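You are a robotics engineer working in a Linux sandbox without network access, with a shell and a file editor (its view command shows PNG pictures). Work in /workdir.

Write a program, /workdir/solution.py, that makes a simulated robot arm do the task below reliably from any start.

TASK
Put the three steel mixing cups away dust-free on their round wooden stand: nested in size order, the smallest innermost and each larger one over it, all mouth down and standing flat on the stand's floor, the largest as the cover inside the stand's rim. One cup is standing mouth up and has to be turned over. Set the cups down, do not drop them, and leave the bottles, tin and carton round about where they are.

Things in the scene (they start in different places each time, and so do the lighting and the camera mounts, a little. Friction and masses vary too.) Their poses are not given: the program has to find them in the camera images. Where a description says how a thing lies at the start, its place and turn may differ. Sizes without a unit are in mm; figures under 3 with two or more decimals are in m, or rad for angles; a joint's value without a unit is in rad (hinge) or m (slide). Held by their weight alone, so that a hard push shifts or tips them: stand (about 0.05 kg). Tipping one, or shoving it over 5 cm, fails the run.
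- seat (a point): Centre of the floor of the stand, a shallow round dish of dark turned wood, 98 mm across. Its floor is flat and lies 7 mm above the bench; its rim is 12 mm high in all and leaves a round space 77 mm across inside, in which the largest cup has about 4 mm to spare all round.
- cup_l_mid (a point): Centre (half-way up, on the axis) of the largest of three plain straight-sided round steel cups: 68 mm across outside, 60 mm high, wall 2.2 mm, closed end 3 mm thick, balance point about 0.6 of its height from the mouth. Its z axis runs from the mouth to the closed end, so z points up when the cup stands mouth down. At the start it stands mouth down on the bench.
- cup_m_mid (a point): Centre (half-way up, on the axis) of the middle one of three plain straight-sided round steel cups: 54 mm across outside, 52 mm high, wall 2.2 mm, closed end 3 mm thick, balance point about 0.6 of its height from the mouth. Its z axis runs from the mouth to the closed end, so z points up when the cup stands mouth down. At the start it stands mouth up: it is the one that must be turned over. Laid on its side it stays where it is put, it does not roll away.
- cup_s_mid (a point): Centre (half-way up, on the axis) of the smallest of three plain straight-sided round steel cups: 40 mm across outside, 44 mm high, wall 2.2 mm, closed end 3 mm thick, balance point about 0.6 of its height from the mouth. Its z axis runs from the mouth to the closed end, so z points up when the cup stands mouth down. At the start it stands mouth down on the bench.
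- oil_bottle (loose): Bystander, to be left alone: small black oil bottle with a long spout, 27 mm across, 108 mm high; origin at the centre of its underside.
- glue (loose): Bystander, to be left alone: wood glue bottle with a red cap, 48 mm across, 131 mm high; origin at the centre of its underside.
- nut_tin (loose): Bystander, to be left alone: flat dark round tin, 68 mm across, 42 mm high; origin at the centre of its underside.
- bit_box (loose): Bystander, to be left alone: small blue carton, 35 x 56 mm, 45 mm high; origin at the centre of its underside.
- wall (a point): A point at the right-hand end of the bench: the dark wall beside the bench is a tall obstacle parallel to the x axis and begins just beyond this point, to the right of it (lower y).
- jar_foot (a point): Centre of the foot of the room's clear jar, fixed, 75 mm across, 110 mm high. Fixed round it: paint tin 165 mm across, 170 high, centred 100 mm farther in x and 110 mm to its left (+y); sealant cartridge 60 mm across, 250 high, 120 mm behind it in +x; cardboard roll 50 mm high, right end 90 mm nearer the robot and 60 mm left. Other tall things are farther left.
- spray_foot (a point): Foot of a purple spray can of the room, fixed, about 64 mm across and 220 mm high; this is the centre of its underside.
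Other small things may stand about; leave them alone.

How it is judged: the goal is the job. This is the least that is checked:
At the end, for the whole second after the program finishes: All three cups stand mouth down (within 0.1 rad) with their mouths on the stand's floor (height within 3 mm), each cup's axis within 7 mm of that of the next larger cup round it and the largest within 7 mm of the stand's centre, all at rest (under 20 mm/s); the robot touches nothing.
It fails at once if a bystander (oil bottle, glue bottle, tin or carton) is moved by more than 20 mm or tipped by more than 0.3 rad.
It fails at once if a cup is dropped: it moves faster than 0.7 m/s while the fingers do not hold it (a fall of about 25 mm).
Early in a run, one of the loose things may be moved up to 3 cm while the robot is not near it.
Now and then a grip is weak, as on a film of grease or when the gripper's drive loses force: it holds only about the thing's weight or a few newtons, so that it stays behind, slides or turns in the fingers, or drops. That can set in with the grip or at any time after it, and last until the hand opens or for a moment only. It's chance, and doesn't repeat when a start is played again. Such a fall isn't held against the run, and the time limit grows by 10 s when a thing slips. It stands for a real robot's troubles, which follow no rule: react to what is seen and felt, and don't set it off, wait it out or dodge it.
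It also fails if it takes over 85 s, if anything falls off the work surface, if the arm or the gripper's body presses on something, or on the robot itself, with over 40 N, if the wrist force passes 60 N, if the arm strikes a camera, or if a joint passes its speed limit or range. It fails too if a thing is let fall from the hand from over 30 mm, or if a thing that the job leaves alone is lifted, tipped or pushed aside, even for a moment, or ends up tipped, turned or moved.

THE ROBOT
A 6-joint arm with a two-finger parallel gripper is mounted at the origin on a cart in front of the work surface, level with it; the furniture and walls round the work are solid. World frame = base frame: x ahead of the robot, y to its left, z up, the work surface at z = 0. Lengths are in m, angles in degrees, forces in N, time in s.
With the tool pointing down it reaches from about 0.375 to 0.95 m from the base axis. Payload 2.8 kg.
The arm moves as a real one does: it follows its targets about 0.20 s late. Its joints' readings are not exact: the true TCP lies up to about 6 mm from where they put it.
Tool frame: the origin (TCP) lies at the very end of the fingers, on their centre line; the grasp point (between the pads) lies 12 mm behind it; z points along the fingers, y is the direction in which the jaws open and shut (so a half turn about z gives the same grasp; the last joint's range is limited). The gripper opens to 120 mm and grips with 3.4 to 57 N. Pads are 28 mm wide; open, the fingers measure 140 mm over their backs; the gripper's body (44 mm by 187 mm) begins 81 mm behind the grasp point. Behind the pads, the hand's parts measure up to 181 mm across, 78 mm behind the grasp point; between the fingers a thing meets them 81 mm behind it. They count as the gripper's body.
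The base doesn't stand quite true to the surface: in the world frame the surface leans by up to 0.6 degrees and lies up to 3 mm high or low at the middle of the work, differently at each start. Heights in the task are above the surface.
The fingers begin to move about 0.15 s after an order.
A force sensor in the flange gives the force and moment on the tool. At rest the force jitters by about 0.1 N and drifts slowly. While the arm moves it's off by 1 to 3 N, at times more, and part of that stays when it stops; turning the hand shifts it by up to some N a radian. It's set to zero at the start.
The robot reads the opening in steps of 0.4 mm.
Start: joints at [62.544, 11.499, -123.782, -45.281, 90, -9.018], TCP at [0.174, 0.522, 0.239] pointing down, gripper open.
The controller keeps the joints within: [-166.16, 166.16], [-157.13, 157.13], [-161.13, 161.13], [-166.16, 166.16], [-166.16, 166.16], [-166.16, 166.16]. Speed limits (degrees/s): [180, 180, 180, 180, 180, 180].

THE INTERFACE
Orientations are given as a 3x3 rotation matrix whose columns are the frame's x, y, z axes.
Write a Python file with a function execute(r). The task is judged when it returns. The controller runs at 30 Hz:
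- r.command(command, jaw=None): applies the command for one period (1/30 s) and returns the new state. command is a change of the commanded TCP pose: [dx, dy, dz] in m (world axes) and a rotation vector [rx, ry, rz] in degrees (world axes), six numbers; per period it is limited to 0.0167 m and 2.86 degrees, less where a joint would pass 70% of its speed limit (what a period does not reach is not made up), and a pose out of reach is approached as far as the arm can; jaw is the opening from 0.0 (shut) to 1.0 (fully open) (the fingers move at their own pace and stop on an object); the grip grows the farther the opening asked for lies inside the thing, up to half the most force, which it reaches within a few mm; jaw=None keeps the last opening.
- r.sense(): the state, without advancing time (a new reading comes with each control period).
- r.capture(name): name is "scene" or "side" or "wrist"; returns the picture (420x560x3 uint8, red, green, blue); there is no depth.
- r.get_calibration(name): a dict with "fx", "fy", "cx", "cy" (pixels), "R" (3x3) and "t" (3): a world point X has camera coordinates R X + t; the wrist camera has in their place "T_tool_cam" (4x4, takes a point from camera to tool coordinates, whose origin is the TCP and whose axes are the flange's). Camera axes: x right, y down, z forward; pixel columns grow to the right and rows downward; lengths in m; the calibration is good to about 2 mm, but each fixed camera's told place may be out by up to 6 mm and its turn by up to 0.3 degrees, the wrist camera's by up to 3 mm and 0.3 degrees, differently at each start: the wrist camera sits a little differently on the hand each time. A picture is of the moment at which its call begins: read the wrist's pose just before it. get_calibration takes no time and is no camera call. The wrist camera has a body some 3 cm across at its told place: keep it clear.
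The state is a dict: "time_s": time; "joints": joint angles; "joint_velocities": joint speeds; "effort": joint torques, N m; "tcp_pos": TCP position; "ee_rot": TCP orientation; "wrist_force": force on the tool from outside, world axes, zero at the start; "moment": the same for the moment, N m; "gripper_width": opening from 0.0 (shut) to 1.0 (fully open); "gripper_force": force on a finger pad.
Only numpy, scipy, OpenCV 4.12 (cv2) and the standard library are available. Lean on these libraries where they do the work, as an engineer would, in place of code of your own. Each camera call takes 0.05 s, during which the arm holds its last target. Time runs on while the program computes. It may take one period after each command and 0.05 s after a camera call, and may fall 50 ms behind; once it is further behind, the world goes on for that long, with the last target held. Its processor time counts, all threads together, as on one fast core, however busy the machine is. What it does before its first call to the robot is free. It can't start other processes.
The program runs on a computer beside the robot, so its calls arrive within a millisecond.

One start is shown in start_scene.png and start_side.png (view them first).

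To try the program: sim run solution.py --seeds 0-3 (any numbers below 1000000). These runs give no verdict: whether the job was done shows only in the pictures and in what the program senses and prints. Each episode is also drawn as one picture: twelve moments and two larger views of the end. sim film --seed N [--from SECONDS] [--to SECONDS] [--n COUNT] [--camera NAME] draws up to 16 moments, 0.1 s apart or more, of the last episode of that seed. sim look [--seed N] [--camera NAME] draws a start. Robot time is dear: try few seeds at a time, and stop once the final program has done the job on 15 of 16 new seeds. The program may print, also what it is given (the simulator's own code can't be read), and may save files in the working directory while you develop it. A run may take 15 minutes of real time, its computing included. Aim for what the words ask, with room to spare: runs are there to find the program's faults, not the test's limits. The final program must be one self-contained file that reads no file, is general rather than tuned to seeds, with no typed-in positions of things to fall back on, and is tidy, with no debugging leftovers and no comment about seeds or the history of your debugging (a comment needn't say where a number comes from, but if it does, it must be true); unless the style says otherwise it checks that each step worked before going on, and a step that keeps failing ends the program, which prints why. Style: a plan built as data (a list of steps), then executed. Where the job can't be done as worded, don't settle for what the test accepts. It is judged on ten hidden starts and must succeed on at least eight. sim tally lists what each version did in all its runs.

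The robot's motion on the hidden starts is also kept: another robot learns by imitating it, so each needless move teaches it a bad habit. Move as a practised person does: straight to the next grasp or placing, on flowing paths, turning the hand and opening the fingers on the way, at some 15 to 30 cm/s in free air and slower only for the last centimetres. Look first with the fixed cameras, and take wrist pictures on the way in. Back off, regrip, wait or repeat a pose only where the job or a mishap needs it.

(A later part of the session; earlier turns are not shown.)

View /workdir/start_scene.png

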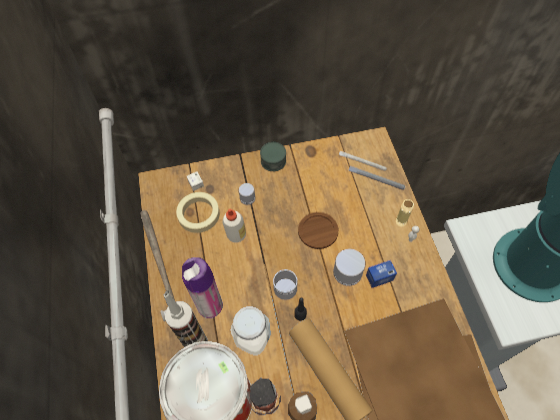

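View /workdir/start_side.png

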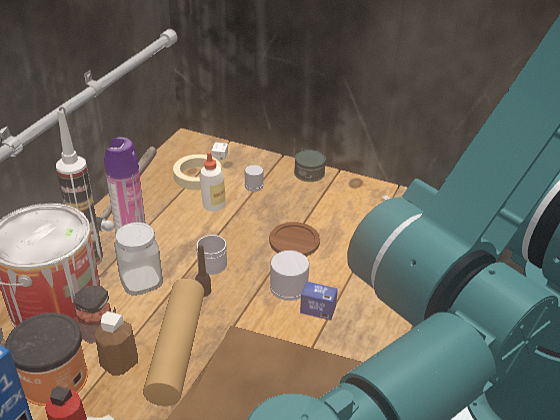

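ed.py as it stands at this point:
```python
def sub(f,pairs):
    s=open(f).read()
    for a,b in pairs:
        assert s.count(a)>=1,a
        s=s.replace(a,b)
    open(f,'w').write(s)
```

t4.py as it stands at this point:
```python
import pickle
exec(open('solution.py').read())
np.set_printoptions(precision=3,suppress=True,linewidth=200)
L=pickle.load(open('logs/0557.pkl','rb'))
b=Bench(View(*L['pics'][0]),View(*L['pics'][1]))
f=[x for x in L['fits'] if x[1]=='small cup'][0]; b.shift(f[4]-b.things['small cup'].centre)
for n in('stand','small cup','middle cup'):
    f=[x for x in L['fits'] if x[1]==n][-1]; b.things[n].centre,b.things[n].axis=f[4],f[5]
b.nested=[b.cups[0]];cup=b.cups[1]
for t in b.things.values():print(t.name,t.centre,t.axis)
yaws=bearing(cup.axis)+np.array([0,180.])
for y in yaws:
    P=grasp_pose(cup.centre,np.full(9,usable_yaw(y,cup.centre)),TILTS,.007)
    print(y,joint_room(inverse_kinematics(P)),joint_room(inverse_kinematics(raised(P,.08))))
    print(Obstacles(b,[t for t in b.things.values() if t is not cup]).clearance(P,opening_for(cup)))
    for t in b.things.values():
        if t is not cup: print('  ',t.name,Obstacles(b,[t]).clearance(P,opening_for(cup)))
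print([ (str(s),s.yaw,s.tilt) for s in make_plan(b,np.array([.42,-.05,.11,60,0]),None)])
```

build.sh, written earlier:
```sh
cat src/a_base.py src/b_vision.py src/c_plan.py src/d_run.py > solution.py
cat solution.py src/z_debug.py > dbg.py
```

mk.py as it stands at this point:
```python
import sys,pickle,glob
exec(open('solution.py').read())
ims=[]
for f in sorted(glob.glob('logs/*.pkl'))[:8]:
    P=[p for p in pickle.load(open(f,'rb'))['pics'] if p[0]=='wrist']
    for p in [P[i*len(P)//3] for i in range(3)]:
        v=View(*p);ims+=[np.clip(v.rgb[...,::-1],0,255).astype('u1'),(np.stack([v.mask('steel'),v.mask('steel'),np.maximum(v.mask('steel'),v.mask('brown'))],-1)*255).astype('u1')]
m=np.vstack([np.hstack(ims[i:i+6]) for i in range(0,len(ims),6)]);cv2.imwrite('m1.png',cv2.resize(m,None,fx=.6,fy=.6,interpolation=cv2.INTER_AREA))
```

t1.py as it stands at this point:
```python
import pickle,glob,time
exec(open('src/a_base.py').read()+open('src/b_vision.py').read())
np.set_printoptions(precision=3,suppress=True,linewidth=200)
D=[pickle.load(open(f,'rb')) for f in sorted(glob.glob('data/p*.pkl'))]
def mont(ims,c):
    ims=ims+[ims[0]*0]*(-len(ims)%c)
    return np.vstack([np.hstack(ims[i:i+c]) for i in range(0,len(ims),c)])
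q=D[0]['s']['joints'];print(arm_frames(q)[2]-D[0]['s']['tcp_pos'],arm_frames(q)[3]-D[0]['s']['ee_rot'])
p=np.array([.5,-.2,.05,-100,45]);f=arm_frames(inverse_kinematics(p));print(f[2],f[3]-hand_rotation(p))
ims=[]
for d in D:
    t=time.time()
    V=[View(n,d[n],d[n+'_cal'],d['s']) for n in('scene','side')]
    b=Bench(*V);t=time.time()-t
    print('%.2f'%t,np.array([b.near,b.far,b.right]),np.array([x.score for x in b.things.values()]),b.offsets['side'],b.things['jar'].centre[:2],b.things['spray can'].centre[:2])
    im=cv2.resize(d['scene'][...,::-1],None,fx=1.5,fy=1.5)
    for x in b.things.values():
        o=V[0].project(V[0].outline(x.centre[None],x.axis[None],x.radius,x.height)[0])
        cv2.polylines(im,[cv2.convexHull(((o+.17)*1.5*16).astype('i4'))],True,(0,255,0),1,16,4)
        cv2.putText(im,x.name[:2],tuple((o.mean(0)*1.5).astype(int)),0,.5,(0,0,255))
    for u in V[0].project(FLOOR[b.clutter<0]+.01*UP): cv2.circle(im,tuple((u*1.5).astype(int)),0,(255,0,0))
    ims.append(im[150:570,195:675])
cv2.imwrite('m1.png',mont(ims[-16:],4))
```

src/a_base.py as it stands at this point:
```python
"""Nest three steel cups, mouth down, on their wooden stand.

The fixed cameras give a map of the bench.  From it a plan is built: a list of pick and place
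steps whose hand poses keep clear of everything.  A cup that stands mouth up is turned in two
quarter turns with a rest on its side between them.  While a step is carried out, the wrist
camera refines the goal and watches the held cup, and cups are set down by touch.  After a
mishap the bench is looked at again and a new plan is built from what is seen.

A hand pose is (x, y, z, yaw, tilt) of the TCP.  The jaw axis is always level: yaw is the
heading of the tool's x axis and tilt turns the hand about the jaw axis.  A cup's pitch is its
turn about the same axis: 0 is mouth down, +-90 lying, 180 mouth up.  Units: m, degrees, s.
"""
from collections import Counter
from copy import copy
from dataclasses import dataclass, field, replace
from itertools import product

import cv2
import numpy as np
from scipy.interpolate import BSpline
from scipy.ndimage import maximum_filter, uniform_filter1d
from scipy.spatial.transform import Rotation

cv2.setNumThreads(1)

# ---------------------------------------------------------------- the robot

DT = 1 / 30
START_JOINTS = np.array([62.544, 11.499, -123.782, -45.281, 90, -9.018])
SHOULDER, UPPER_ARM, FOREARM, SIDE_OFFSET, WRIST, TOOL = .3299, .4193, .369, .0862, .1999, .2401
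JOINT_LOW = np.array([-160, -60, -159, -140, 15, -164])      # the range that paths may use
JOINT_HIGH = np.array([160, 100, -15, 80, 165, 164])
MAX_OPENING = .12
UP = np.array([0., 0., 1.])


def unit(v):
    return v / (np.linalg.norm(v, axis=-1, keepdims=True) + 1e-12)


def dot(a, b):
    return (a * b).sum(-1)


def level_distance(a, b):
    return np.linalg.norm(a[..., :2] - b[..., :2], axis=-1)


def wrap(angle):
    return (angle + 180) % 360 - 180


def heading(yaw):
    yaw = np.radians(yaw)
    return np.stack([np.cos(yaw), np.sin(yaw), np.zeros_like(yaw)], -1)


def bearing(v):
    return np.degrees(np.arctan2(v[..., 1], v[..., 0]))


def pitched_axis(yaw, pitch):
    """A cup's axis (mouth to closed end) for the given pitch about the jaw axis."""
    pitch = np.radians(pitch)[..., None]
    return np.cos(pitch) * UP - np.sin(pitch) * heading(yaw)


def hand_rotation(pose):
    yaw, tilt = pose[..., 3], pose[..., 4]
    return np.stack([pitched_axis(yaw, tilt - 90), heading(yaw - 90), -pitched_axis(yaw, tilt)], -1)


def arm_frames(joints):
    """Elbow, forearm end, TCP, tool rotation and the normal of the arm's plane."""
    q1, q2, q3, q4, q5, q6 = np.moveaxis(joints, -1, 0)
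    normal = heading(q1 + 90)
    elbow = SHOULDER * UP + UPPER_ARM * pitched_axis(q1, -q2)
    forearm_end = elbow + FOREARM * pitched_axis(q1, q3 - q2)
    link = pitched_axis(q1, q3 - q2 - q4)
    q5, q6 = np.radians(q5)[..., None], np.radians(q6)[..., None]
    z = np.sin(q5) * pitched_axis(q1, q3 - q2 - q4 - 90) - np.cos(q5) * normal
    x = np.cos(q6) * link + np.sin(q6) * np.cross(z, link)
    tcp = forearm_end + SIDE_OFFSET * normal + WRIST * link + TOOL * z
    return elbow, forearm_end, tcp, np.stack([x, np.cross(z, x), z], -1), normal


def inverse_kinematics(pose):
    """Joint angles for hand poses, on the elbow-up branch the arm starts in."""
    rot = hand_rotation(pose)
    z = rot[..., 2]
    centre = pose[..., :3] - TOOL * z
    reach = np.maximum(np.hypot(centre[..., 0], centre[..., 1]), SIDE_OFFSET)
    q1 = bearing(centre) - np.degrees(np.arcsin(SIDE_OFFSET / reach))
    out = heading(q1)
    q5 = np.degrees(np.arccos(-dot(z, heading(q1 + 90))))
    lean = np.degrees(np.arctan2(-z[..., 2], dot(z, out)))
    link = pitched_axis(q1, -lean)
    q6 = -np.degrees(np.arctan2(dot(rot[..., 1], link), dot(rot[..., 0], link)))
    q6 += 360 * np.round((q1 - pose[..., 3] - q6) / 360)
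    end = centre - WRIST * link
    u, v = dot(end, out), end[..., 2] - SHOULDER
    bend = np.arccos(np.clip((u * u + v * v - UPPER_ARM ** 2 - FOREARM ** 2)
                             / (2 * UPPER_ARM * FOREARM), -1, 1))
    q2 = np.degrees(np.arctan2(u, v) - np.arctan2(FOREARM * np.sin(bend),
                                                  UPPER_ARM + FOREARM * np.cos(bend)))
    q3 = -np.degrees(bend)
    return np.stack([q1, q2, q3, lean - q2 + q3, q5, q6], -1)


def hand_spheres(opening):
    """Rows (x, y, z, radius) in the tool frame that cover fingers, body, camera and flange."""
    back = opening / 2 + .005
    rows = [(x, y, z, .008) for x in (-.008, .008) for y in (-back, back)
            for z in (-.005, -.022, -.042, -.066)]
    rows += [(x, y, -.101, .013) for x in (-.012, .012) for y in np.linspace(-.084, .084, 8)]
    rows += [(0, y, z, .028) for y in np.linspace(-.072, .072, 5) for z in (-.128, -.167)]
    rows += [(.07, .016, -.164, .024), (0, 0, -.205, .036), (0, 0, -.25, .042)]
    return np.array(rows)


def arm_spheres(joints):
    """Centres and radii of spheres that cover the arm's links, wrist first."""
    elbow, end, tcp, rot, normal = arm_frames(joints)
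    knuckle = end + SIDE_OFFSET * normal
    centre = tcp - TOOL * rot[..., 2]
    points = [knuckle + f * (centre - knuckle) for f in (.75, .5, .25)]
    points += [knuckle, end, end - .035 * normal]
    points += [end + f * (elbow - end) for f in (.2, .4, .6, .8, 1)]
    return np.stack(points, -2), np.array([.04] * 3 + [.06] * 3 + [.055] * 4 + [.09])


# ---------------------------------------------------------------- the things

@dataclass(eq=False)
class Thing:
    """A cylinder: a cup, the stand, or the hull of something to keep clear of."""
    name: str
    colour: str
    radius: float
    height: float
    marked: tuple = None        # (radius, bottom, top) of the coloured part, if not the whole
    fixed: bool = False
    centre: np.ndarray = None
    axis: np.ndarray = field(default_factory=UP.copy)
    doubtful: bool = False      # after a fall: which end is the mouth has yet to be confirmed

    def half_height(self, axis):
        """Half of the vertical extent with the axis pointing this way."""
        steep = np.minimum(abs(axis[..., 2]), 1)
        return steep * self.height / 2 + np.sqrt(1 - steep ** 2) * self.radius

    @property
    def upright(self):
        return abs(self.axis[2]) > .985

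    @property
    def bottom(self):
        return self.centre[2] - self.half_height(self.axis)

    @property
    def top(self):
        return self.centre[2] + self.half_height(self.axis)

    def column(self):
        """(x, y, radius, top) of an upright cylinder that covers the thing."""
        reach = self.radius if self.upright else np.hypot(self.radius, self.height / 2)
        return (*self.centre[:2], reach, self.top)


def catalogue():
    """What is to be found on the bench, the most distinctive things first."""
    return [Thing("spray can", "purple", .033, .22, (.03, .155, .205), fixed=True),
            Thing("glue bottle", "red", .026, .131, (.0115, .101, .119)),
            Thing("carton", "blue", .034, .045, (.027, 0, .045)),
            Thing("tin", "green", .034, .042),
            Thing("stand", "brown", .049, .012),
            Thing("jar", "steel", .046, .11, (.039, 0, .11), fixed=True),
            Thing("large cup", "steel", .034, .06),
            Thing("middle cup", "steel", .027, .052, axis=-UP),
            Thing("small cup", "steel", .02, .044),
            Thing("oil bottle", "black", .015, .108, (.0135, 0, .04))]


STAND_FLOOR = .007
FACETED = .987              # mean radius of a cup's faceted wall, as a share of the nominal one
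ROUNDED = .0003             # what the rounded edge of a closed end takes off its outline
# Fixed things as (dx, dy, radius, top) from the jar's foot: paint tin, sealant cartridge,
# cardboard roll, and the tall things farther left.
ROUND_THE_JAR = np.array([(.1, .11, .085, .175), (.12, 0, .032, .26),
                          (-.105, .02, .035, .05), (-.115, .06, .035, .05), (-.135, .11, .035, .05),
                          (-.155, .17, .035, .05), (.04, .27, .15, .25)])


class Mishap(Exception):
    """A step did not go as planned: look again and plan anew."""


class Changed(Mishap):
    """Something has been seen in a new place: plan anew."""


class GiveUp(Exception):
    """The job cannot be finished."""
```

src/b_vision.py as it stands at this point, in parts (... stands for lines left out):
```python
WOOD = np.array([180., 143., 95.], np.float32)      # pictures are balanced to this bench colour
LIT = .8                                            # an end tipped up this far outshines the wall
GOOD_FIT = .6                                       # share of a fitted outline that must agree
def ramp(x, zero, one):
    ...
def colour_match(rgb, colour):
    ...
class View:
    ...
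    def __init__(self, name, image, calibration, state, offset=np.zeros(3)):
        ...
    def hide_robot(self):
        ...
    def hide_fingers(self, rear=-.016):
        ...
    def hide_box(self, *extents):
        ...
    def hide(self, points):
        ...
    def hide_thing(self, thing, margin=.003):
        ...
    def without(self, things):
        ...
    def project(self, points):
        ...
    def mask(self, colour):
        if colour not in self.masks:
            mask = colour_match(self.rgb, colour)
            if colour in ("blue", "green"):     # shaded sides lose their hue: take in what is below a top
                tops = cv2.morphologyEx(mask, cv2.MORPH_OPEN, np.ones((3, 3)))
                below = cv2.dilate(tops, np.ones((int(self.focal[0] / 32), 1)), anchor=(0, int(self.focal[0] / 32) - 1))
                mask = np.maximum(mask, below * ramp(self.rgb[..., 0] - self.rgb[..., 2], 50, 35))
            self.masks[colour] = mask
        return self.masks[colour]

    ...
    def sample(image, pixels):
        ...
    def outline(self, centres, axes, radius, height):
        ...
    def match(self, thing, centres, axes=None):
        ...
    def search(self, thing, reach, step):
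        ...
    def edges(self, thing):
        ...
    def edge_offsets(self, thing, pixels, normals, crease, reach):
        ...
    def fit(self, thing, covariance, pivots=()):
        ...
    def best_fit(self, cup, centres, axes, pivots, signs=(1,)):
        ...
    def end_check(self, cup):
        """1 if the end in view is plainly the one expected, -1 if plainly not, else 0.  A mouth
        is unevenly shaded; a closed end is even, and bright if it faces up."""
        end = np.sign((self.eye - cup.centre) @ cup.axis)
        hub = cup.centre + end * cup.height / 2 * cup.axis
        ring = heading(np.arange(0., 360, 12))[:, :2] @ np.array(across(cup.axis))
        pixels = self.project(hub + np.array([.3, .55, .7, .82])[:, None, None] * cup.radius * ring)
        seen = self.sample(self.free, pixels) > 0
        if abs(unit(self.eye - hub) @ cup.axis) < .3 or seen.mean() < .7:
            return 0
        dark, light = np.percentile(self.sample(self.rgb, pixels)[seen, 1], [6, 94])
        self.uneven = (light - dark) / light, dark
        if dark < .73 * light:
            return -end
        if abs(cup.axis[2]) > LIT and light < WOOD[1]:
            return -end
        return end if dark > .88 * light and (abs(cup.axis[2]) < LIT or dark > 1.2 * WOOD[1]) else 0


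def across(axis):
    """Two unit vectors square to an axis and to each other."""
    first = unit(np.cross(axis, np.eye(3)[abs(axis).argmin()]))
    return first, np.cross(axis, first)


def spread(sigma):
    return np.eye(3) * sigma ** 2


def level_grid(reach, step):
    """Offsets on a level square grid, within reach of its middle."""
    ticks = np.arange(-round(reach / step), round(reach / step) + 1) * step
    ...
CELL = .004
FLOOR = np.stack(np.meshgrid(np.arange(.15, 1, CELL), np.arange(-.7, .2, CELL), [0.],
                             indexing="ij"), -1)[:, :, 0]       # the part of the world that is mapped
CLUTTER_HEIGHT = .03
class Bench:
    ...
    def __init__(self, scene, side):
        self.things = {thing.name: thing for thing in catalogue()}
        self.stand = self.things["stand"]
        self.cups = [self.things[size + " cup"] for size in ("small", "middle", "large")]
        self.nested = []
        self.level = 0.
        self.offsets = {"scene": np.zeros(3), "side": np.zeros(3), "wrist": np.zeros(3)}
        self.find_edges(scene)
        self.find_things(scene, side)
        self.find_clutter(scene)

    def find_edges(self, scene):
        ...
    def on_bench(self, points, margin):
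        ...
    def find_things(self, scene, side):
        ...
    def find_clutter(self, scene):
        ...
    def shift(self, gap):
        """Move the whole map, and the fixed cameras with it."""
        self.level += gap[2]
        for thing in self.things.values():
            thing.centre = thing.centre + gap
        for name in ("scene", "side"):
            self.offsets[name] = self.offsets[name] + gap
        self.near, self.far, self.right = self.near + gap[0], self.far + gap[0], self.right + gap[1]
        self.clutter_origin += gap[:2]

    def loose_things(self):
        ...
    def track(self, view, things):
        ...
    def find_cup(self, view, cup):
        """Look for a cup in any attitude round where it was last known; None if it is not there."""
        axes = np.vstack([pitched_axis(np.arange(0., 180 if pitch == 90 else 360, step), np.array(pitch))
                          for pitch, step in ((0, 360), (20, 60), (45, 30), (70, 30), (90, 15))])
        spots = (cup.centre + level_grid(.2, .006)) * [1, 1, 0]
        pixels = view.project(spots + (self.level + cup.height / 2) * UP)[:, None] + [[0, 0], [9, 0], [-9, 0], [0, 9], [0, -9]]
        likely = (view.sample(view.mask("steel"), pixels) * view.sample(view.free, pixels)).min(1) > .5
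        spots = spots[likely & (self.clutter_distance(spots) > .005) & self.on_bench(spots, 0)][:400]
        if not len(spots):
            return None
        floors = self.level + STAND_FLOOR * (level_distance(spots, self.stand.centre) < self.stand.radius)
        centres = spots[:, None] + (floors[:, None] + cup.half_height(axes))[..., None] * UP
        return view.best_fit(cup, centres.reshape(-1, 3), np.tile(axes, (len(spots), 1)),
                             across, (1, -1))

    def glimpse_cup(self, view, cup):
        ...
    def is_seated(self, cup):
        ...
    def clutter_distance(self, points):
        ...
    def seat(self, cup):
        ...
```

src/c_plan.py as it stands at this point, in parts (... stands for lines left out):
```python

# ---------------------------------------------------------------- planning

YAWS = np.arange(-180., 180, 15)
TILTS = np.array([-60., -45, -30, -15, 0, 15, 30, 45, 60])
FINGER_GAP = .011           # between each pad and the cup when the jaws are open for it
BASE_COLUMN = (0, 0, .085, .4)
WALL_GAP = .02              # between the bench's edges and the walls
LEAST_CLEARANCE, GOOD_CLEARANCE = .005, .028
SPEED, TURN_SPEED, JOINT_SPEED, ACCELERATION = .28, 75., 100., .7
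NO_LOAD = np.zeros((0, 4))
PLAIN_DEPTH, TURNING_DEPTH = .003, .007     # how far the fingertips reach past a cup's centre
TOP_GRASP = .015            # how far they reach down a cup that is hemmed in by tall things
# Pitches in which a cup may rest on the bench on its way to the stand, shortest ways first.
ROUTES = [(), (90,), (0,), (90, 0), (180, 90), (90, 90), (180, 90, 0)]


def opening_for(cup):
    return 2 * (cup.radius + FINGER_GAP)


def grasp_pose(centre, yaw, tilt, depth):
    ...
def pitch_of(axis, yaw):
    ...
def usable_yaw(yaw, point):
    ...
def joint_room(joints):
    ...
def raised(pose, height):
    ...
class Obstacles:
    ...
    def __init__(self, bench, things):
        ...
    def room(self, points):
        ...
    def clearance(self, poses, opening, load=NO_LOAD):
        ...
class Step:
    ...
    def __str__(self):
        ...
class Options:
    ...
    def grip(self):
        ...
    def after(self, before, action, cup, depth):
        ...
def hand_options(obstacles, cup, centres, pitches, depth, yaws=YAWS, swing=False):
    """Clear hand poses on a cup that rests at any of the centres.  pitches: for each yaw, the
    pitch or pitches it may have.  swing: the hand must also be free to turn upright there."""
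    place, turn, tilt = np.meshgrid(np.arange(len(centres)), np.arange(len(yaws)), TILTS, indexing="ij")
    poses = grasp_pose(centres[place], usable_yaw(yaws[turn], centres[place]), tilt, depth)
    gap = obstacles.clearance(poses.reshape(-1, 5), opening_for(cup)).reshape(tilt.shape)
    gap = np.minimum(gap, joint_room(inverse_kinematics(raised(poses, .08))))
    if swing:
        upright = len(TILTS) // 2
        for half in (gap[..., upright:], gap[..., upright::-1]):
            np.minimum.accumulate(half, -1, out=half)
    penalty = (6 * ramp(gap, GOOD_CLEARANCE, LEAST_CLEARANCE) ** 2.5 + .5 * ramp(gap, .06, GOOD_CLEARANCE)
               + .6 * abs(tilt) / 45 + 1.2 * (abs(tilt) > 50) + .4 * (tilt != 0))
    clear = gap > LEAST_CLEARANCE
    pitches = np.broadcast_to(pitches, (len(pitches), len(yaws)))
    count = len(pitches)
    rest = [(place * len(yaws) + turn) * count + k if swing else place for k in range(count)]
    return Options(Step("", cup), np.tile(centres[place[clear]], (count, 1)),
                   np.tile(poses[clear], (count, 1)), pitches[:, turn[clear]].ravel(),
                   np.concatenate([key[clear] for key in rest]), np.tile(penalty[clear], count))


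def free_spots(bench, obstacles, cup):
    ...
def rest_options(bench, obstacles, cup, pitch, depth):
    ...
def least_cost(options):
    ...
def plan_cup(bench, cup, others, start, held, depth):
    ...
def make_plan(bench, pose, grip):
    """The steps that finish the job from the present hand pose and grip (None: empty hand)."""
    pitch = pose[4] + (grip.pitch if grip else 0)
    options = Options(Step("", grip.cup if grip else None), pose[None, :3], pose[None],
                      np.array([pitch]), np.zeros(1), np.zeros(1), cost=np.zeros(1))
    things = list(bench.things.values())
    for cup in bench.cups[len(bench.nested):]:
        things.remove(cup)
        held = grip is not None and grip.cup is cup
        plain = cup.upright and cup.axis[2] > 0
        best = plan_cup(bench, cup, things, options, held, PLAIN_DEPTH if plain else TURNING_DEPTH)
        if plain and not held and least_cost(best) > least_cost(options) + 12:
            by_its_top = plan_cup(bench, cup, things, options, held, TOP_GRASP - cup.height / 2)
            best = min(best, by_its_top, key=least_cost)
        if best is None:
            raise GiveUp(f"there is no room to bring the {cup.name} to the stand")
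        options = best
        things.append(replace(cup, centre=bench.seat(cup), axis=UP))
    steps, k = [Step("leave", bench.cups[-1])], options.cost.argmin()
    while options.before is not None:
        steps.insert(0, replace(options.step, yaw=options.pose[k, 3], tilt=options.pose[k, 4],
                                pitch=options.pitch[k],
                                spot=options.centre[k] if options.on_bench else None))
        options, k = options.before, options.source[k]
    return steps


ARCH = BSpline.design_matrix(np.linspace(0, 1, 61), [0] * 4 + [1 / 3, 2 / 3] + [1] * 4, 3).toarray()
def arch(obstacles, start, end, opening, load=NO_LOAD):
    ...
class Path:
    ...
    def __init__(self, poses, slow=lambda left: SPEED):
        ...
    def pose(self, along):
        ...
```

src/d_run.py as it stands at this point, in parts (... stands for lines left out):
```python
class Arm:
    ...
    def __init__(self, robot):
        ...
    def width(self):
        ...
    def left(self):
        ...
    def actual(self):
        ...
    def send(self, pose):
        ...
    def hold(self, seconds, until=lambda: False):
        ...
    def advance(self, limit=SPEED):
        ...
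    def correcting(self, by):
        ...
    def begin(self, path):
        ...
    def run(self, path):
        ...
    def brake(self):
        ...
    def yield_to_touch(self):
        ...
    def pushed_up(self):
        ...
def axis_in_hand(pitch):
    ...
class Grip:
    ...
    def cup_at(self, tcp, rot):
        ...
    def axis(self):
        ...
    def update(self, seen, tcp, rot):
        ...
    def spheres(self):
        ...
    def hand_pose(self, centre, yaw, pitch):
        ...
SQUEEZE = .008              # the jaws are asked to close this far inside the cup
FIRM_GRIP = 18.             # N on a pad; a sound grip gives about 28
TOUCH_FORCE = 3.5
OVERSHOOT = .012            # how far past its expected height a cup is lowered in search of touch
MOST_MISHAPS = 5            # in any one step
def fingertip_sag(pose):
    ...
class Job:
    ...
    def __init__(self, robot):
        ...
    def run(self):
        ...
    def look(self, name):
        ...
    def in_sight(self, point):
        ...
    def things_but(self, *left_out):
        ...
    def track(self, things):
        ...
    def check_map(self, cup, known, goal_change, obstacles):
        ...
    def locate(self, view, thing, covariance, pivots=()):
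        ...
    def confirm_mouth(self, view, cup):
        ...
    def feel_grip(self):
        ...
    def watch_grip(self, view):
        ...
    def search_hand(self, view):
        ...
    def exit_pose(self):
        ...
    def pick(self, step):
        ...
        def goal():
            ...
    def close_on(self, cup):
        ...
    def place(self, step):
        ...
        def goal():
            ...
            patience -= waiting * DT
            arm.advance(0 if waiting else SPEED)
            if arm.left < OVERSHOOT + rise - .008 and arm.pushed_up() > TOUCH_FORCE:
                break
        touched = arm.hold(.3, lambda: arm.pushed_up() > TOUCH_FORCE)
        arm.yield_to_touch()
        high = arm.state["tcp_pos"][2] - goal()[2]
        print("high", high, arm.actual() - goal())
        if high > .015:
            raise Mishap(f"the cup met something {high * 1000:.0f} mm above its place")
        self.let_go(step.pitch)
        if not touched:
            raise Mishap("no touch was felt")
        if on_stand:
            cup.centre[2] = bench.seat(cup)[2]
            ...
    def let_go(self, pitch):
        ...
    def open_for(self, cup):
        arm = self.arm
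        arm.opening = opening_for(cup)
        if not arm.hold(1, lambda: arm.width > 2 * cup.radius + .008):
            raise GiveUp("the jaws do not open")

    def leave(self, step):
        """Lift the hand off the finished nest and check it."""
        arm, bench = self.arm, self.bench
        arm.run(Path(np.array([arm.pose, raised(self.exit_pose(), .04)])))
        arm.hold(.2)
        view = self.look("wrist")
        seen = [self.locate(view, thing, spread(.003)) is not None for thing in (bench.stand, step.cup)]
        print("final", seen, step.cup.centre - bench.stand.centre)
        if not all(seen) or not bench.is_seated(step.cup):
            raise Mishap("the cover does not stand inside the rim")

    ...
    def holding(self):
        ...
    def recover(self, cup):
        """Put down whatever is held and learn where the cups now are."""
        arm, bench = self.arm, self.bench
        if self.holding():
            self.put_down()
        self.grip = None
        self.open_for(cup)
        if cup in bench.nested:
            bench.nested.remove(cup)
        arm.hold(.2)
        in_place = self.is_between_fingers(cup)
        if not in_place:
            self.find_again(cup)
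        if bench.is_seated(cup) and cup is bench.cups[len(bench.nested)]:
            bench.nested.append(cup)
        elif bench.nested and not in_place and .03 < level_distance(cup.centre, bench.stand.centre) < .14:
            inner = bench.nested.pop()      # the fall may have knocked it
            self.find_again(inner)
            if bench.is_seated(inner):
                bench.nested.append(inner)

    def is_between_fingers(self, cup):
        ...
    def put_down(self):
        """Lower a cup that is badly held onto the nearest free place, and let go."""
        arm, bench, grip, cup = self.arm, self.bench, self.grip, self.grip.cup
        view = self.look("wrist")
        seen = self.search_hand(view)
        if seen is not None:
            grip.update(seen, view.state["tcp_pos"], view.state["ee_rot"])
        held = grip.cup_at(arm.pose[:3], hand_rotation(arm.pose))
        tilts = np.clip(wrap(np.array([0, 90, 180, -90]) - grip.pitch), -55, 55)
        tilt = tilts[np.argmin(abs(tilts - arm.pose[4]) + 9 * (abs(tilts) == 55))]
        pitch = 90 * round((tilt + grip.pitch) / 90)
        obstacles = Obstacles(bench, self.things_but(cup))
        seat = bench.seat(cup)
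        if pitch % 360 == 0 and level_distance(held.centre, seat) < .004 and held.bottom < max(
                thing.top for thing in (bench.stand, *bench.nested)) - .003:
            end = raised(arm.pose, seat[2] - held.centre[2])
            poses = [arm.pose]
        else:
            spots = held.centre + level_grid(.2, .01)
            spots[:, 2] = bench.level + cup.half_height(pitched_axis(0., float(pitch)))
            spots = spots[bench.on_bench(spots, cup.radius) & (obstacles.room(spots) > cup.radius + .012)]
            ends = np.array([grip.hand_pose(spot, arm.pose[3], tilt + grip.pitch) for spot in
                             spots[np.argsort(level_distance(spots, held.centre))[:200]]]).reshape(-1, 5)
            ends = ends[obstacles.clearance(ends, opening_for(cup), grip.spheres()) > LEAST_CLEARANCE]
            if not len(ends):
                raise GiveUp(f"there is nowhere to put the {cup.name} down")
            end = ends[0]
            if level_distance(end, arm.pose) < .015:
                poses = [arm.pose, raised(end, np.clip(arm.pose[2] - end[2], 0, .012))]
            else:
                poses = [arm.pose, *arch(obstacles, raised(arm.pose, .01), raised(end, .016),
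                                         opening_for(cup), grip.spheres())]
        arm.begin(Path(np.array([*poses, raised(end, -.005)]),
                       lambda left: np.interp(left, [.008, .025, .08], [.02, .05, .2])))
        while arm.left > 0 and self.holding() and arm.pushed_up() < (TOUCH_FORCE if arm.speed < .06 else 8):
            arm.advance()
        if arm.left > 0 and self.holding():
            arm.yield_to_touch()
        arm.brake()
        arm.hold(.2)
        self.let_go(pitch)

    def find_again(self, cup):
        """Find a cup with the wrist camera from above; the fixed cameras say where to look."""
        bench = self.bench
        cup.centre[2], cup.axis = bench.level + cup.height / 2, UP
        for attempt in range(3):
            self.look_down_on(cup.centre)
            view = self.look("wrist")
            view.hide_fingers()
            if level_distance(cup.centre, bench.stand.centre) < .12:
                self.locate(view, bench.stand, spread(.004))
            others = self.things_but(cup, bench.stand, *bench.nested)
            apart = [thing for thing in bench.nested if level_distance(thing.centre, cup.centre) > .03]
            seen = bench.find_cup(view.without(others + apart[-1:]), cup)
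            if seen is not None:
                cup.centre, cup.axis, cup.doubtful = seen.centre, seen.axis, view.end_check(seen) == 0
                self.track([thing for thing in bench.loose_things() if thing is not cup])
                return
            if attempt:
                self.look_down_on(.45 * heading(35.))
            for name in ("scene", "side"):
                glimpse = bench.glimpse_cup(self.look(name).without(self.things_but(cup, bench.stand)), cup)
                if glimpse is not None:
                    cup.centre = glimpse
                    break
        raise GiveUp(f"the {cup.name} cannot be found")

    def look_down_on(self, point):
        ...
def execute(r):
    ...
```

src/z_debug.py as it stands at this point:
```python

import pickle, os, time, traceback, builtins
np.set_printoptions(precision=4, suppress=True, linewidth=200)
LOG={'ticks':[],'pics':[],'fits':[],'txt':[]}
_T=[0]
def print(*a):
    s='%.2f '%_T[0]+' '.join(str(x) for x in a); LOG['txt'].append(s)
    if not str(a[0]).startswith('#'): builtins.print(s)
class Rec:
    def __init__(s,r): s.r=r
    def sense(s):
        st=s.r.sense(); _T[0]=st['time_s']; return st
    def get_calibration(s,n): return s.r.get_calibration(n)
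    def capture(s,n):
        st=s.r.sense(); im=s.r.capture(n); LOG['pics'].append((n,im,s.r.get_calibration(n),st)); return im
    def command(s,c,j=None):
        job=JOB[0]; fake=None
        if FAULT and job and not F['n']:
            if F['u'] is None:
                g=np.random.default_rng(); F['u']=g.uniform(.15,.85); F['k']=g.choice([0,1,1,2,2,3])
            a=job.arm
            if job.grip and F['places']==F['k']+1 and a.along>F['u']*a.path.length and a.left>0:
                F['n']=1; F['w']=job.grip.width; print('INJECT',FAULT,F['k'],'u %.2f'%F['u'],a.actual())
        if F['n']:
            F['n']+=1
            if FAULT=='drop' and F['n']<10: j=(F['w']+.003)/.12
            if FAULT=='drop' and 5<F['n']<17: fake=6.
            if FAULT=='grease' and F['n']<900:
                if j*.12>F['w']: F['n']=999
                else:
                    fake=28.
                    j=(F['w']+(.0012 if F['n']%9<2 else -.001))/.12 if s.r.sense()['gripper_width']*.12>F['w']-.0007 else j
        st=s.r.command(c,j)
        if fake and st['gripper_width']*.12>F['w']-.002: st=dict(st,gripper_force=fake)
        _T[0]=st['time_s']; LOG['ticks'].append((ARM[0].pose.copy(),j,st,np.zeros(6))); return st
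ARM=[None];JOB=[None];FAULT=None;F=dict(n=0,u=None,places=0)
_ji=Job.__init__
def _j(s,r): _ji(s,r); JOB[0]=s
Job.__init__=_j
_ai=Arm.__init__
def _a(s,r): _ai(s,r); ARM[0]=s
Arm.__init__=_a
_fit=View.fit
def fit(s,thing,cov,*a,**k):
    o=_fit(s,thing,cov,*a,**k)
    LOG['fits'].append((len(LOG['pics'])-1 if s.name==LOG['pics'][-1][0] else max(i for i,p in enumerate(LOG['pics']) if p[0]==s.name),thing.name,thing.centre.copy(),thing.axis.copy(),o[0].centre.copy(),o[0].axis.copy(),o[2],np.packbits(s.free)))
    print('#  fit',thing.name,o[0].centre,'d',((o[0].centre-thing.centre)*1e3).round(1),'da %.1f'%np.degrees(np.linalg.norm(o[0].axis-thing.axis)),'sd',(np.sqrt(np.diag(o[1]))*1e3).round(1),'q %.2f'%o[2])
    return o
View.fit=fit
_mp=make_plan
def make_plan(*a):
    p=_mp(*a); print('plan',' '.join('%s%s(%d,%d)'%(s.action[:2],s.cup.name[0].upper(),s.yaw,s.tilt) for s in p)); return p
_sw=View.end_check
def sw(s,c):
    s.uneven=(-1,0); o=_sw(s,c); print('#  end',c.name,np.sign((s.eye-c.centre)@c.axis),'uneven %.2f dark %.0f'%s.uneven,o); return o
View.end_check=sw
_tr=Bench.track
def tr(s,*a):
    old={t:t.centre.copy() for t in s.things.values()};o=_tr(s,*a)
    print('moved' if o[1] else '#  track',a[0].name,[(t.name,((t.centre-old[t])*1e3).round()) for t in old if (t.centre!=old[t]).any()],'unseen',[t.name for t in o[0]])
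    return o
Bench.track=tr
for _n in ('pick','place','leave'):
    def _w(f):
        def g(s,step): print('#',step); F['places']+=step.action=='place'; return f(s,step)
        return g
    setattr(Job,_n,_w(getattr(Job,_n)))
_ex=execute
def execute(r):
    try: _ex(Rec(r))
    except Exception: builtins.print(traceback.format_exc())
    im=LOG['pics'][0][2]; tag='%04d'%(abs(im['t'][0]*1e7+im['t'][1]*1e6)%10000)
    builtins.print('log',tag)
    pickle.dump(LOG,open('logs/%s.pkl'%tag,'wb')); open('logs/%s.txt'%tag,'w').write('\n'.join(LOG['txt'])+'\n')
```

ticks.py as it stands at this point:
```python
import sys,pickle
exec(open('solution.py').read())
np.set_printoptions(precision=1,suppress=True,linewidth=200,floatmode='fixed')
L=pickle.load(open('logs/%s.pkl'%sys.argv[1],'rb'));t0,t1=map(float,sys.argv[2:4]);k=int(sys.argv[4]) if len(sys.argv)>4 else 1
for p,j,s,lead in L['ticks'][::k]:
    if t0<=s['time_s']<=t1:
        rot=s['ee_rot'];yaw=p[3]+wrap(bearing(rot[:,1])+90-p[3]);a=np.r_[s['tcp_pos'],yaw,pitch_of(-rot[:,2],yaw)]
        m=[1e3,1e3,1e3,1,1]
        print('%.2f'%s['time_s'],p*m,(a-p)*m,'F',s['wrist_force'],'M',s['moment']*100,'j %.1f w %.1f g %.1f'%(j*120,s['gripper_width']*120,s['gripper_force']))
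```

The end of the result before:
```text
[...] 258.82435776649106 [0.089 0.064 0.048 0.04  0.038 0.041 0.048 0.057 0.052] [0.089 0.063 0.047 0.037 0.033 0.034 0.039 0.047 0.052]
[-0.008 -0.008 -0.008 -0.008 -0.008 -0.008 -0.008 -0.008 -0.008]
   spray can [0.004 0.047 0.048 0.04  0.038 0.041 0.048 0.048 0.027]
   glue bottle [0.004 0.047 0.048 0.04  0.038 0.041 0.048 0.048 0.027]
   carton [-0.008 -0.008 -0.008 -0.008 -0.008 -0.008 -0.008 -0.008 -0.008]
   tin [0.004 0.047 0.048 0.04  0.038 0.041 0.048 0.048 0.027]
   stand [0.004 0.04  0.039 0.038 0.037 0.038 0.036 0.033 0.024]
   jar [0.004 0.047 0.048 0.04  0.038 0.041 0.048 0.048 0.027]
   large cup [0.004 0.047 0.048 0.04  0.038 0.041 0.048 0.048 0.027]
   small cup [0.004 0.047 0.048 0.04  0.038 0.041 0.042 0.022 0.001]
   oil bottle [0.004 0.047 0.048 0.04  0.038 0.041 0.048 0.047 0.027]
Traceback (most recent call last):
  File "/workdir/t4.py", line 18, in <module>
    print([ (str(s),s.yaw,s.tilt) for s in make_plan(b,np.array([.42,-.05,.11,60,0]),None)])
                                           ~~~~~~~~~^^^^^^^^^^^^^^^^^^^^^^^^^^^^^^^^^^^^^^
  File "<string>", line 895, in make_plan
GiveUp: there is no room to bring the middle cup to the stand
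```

```bash
cd /workdir && cat > t5.py <<'E'
import pickle,glob
exec(open('solution.py').read())
np.set_printoptions(precision=0,suppress=True,linewidth=250)
cat={t.name:t for t in catalogue()}
rows=[]
for f in glob.glob('logs/*.pkl')+glob.glob('old/*.pkl'):
    try:L=pickle.load(open(f,'rb'))
    except Exception: continue
    last={}
    for x in L['fits']:
        if 'cup' in x[1] and x[6]>.85: last[x[0],x[1]]=x
    for k,name,c0,a0,c,a,q,free in last.values():
        v=View(*L['pics'][k]);cup=replace(cat[name],centre=c,axis=a)
        e=v.eye-c
        if abs(unit(e)@a)>.55: continue
        front=unit(e-(e@a)*a);side=np.cross(a,front);t=np.radians(np.arange(-40,41,5))[:,None]
        lev=np.arange(-cup.height/2,cup.height/2+1e-6,.0005)
        P=c+lev[:,None,None]*a+cup.radius*(np.cos(t)*front+np.sin(t)*side)
        g=v.sample(v.rgb,v.project(P))[...,1].mean(1)
        dip=(np.minimum(g[:-6],g[6:])-g[3:-3]);l=(lev[3:-3]+cup.height/2)*1e3
        m1=(l>3.5)&(l<13);m2=m1[::-1]
        rows.append((name,f[-8:-4],L['pics'][k][3]['time_s'],np.linalg.norm(e)*1e3,l[m1][dip[m1].argmax()],dip[m1].max(),dip[m2].max()))
for r in sorted(rows): print('%s %s %.1f d%.0f at %.1f mouth %.1f other %.1f'%r)
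E
python3 t5.py | awk 'NR%2==0' | head -90
```

```text
large cup 9949 35.2 d175 at 10.5 mouth 2.3 other 0.5
large cup 9949 37.4 d177 at 11.5 mouth 29.7 other 0.7
middle cup 0424 11.7 d172 at 8.0 mouth 41.3 other 0.4
middle cup 0424 12.7 d172 at 9.0 mouth 7.2 other 0.2
middle cup 0557 17.2 d171 at 8.5 mouth 4.9 other 0.6
middle cup 0557 20.5 d263 at 11.0 mouth -0.1 other 3.7
middle cup 1229 16.7 d174 at 10.5 mouth 5.5 other 0.6
middle cup 1406 18.2 d177 at 8.0 mouth 40.8 other 0.4
middle cup 1406 19.2 d176 at 9.0 mouth 14.9 other 0.3
middle cup 1406 28.1 d256 at 8.5 mouth 2.7 other 0.3
middle cup 1406 28.8 d249 at 8.5 mouth 3.1 other 0.2
middle cup 1406 30.5 d173 at 9.0 mouth 8.2 other 0.3
middle cup 1598 16.5 d170 at 10.5 mouth 31.0 other 0.2
middle cup 1598 19.5 d171 at 10.5 mouth 7.1 other 0.1
middle cup 2087 18.4 d177 at 8.5 mouth 36.8 other 0.6
middle cup 2087 20.2 d175 at 9.0 mouth 17.5 other 0.2
middle cup 3154 21.3 d176 at 11.0 mouth 4.1 other 0.1
middle cup 3154 22.7 d173 at 10.5 mouth 1.3 other 0.2
middle cup 4114 10.9 d174 at 8.0 mouth 3.3 other 0.2
middle cup 4114 15.3 d175 at 8.5 mouth 5.3 other 0.1
middle cup 4114 18.4 d236 at 8.5 mouth 3.6 other 0.1
middle cup 4114 20.1 d174 at 9.0 mouth 6.0 other 0.2
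middle cup 5094 17.2 d176 at 10.5 mouth 5.4 other 0.2
middle cup 5094 19.3 d177 at 9.0 mouth 5.7 other 0.2
middle cup 5094 20.2 d174 at 9.0 mouth 5.2 other 0.2
middle cup 5535 16.0 d170 at 10.5 mouth 7.3 other 0.5
middle cup 5863 18.2 d168 at 9.0 mouth 3.6 other 0.4
middle cup 7301 17.0 d170 at 8.5 mouth 0.6 other 0.2
middle cup 7301 19.0 d173 at 11.5 mouth 30.3 other 0.3
middle cup 7301 19.8 d173 at 11.5 mouth 29.8 other 0.4
middle cup 7449 22.4 d168 at 10.5 mouth 6.0 other 0.2
middle cup 7450 17.7 d172 at 11.0 mouth 4.4 other 0.7
middle cup 7450 19.2 d174 at 11.0 mouth 5.2 other 0.7
middle cup 7450 20.7 d175 at 10.5 mouth 20.4 other 0.6
middle cup 7450 22.2 d176 at 11.0 mouth 2.4 other 0.3
middle cup 9706 15.7 d170 at 10.0 mouth 9.4 other 0.9
middle cup 9706 17.0 d172 at 10.5 mouth 4.1 other 0.5
middle cup 9706 19.1 d173 at 11.0 mouth 6.5 other 0.3
```

```bash
cd /workdir && cat > e1.py <<'E'
from ed import sub
sub('src/a_base.py',[
('''    doubtful: bool = False      # after a fall: which end is the mouth has yet to be confirmed
''','''    doubtful: bool = False      # after a fall: which end is the mouth has yet to be confirmed
    hemmed_in: bool = False     # a cup that the fingers can only just get round
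'''),
('''from dataclasses import''','''from dataclasses import'''),
])
sub('src/b_vision.py',[
('''        if abs(unit(self.eye - hub) @ cup.axis) < .3 or seen.mean() < .7:
            return 0
''','''        if abs(unit(self.eye - hub) @ cup.axis) < .3:
            return self.groove_check(cup)
        if seen.mean() < .7:
            return 0
'''),
('''        self.uneven = (light - dark) / light, dark
''',''),
('''        """1 if the end in view is plainly the one expected, -1 if plainly not, else 0.  A mouth
        is unevenly shaded; a closed end is even, and bright if it faces up."""''',
'''        """1 if the cup is plainly the expected way round, -1 if plainly not, else 0.  A mouth is
        unevenly shaded; a closed end is even, and bright if it faces up."""'''),
('''        return end if dark > .88 * light and (abs(cup.axis[2]) < LIT or dark > 1.2 * WOOD[1]) else 0
''','''        return end if dark > .88 * light and (abs(cup.axis[2]) < LIT or dark > 1.2 * WOOD[1]) else 0

    def groove_check(self, cup):
        """The same for a cup seen from the side, by the dark line that runs round near its mouth."""
        side = unit(np.cross(cup.axis, self.eye - cup.centre))
        arc = cup.radius * heading(np.arange(-40., 41, 5))[:, :2] @ np.array([np.cross(side, cup.axis), side])
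        levels = np.arange(.003, .015, .0005)[:, None, None] - cup.height / 2
        dips = []
        for end in (1, -1):
            pixels = self.project(cup.centre + end * levels * cup.axis + arc)
            if not self.sample(self.free, pixels).all():
                return 0
            shade = self.sample(self.rgb, pixels)[..., 1].mean(1)
            dips.append((np.minimum(shade[:-6], shade[6:]) - shade[3:-3]).max())
        return np.sign(dips[0] - dips[1]) if min(dips) < 1.2 and max(dips) > 2.2 else 0
'''),
('''                below = cv2.dilate(tops, np.ones((int(self.focal[0] / 32), 1)), anchor=(0, int(self.focal[0] / 32) - 1))
''','''                rows = int(self.focal[0] / 32)
                below = cv2.dilate(tops, np.ones((rows, 1)), anchor=(0, rows - 1))
'''),
('''        pixels = view.project(spots + (self.level + cup.height / 2) * UP)[:, None] + [[0, 0], [9, 0], [-9, 0], [0, 9], [0, -9]]
''','''        cross = [[0, 0], [9, 0], [-9, 0], [0, 9], [0, -9]]
        pixels = view.project(spots + (self.level + cup.height / 2) * UP)[:, None] + cross
'''),
('''{"scene": np.zeros(3), "side": np.zeros(3), "wrist": np.zeros(3)}''','''{"scene": np.zeros(3), "side": np.zeros(3)}       # of the fixed cameras'''),
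('''        for name in ("scene", "side"):
            self.offsets[name] = self.offsets[name] + gap''','''        for offset in self.offsets.values():
            offset += gap'''),
])
sub('src/c_plan.py',[
('''FINGER_GAP = .011           # between each pad and the cup when the jaws are open for it
''','''FINGER_GAP, TIGHT_GAP = .011, .005      # between each pad and the cup, with the jaws open for it
'''),
('''    return 2 * (cup.radius + FINGER_GAP)''','''    return 2 * (cup.radius + (TIGHT_GAP if cup.hemmed_in else FINGER_GAP))'''),
('''    clear = gap > LEAST_CLEARANCE
''','''    clear = gap > (0 if cup.hemmed_in else LEAST_CLEARANCE)
'''),
('''        best = plan_cup(bench, cup, things, options, held, PLAIN_DEPTH if plain else TURNING_DEPTH)
        if plain and not held and least_cost(best) > least_cost(options) + 12:
            by_its_top = plan_cup(bench, cup, things, options, held, TOP_GRASP - cup.height / 2)
            best = min(best, by_its_top, key=least_cost)
        if best is None:
            raise''','''        for hemmed_in in (False, True):
            cup.hemmed_in = hemmed_in
            best = plan_cup(bench, cup, things, options, held, PLAIN_DEPTH if plain else TURNING_DEPTH)
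            if plain and not held and least_cost(best) > least_cost(options) + 12:
                by_its_top = plan_cup(bench, cup, things, options, held, TOP_GRASP - cup.height / 2)
                best = min(best, by_its_top, key=least_cost)
            if best is not None:
                break
        else:
            raise'''),
('how far they reach down a cup that is hemmed in by tall things','how far they reach down a cup that stands among tall things'),
])
sub('src/d_run.py',[
('''        print("high", high, arm.actual() - goal())
''',''),
('''        print("final", seen, step.cup.centre - bench.stand.centre)
''',''),
('arm.width > 2 * cup.radius + .008)','arm.width > 2 * cup.radius + .007)'),
('''            inner = bench.nested.pop()      # the fall may have knocked it
            self.find_again(inner)
            if bench.is_seated(inner):
                bench.nested.append(inner)
''','''            self.check_nest()

    def check_nest(self):
        """See whether a fall has knocked the outermost cup on the stand out of its place."""
        bench, inner = self.bench, self.bench.nested[-1]
        if self.locate(self.look("wrist"), inner, spread(.003)) is None or not bench.is_seated(inner):
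            bench.nested.pop()
            self.find_again(inner)
            if bench.is_seated(inner):
                bench.nested.append(inner)
'''),
('''                self.track([thing for thing in bench.loose_things() if thing is not cup])
''',''),
('''            ends = np.array([grip.hand_pose(spot, arm.pose[3], tilt + grip.pitch) for spot in
                             spots[np.argsort(level_distance(spots, held.centre))[:200]]]).reshape(-1, 5)
            ends = ends[obstacles.clearance(ends, opening_for(cup), grip.spheres()) > LEAST_CLEARANCE]
            if not len(ends):
                raise GiveUp(f"there is nowhere to put the {cup.name} down")
            end = ends[0]
''','''            costs = level_distance(spots, held.centre) + 1.5 * np.maximum(cup.radius + .03 - obstacles.room(spots), 0)
            best = costs.argsort()[:200]
            ends = grip.hand_pose(np.zeros(3), arm.pose[3], tilt + grip.pitch) + np.pad(spots[best], ((0, 0), (0, 2)))
            gaps = obstacles.clearance(ends, opening_for(cup), grip.spheres())
            if not (gaps > LEAST_CLEARANCE).any():
                raise GiveUp(f"there is nowhere to put the {cup.name} down")
            end = ends[np.argmin(costs[best] + 3 * np.maximum(.02 - gaps, 0) + (gaps <= LEAST_CLEARANCE))]
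'''),
])
sub('src/z_debug.py',[
('''s.uneven=(-1,0); o=_sw(s,c); print('#  end',c.name,np.sign((s.eye-c.centre)@c.axis),'uneven %.2f dark %.0f'%s.uneven,o)''','''o=_sw(s,c); print('#  end',c.name,np.sign((s.eye-c.centre)@c.axis),o)'''),
("def g(s,step): print('#',step); F['places']+=step.action=='place'; return f(s,step)",
"""def g(s,step):
            print('#',step); F['places']+=step.action=='place'; f(s,step)
            if step.action=='leave': print('final',((step.cup.centre-s.bench.stand.centre)*1e3).round(1))"""),
("""    pickle.dump(LOG,open('logs/%s.pkl'%tag,'wb')); open('logs/%s.txt'%tag,'w').write('\\n'.join(LOG['txt'])+'\\n')""",
"""    open('logs/%s.txt'%tag,'w').write('\\n'.join(LOG['txt'])+'\\n')
    LOG['pics']=[p for p in LOG['pics']]
    import gzip
    with gzip.open('logs/%s.pkl'%tag,'wb',1) as f: pickle.dump(LOG,f)"""),
("g.uniform(.15,.85)","g.uniform(.3,.97)"),
])
for f in ('show.py','ticks.py','sc.py'): sub(f,[("pickle.load(open('logs/%s.pkl'%sys.argv[1],'rb'))","pickle.load(__import__('gzip').open('logs/%s.pkl'%sys.argv[1]))")])
E
python3 e1.py && sh build.sh && python3 t4.py 2>&1 | tail -2; python3 t3.py 116 1 | grep -E "FAIL|room"
python3 - <<'E'
exec(open('t5.py').read().replace("rows.append(","print(int(v.groove_check(cup)),int(v.groove_check(replace(cup,axis=-a))),end=' | ');rows.append(").replace("for r in sorted(rows)","for r in []"))
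E
```

```text
  File "<string>", line 917, in make_plan
GiveUp: there is no room to bring the middle cup to the stand
105 there is no room to bring the middle cup to the stand {'spr': array([ 0.755, -0.079]), 'glu': array([ 0.732, -0.227]), 'car': array([ 0.412, -0.226]), 'tin': array([ 0.523, -0.438]), 'sta': array([ 0.545, -0.137]), 'jar': array([0.673, 0.024]), 'lar': array([ 0.518, -0.003]), 'mid': array([ 0.682, -0.068]), 'sma': array([ 0.643, -0.125]), 'oil': array([ 0.58 , -0.028])}
1 -1 | 1 -1 | 1 -1 | 1 -1 | 1 -1 | 1 -1 | 0 0 | 1 -1 | 0 0 | 1 -1 | 1 -1 | 1 -1 | 1 -1 | 1 -1 | -1 1 | 0 0 | 0 0 | 0 0 | 1 -1 | 1 -1 | 1 -1 | 1 -1 | 1 -1 | 1 -1 | 1 -1 | 1 -1 | 1 -1 | 1 -1 | 1 -1 | 1 -1 | 1 -1 | 1 -1 | 1 -1 | 1 -1 | 1 -1 | 1 -1 | 1 -1 | 1 -1 | 0 0 | 1 -1 | 1 -1 | 1 -1 | 1 -1 | 1 -1 | 1 -1 | 1 -1 | 1 -1 | 1 -1 | 1 -1 | 1 -1 | 1 -1 | 1 -1 | 1 -1 | 1 -1 | 0 0 | 1 -1 | 1 -1 | 1 -1 | 1 -1 | 0 0 | 1 -1 | 0 0 | 1 -1 | 0 0 | 1 -1 | 1 -1 | 1 -1 | 1 -1 | 1 -1 | 1 -1 | 1 -1 | 1 -1 | 1 -1 | 1 -1 | 1 -1 | 1 -1 |
```

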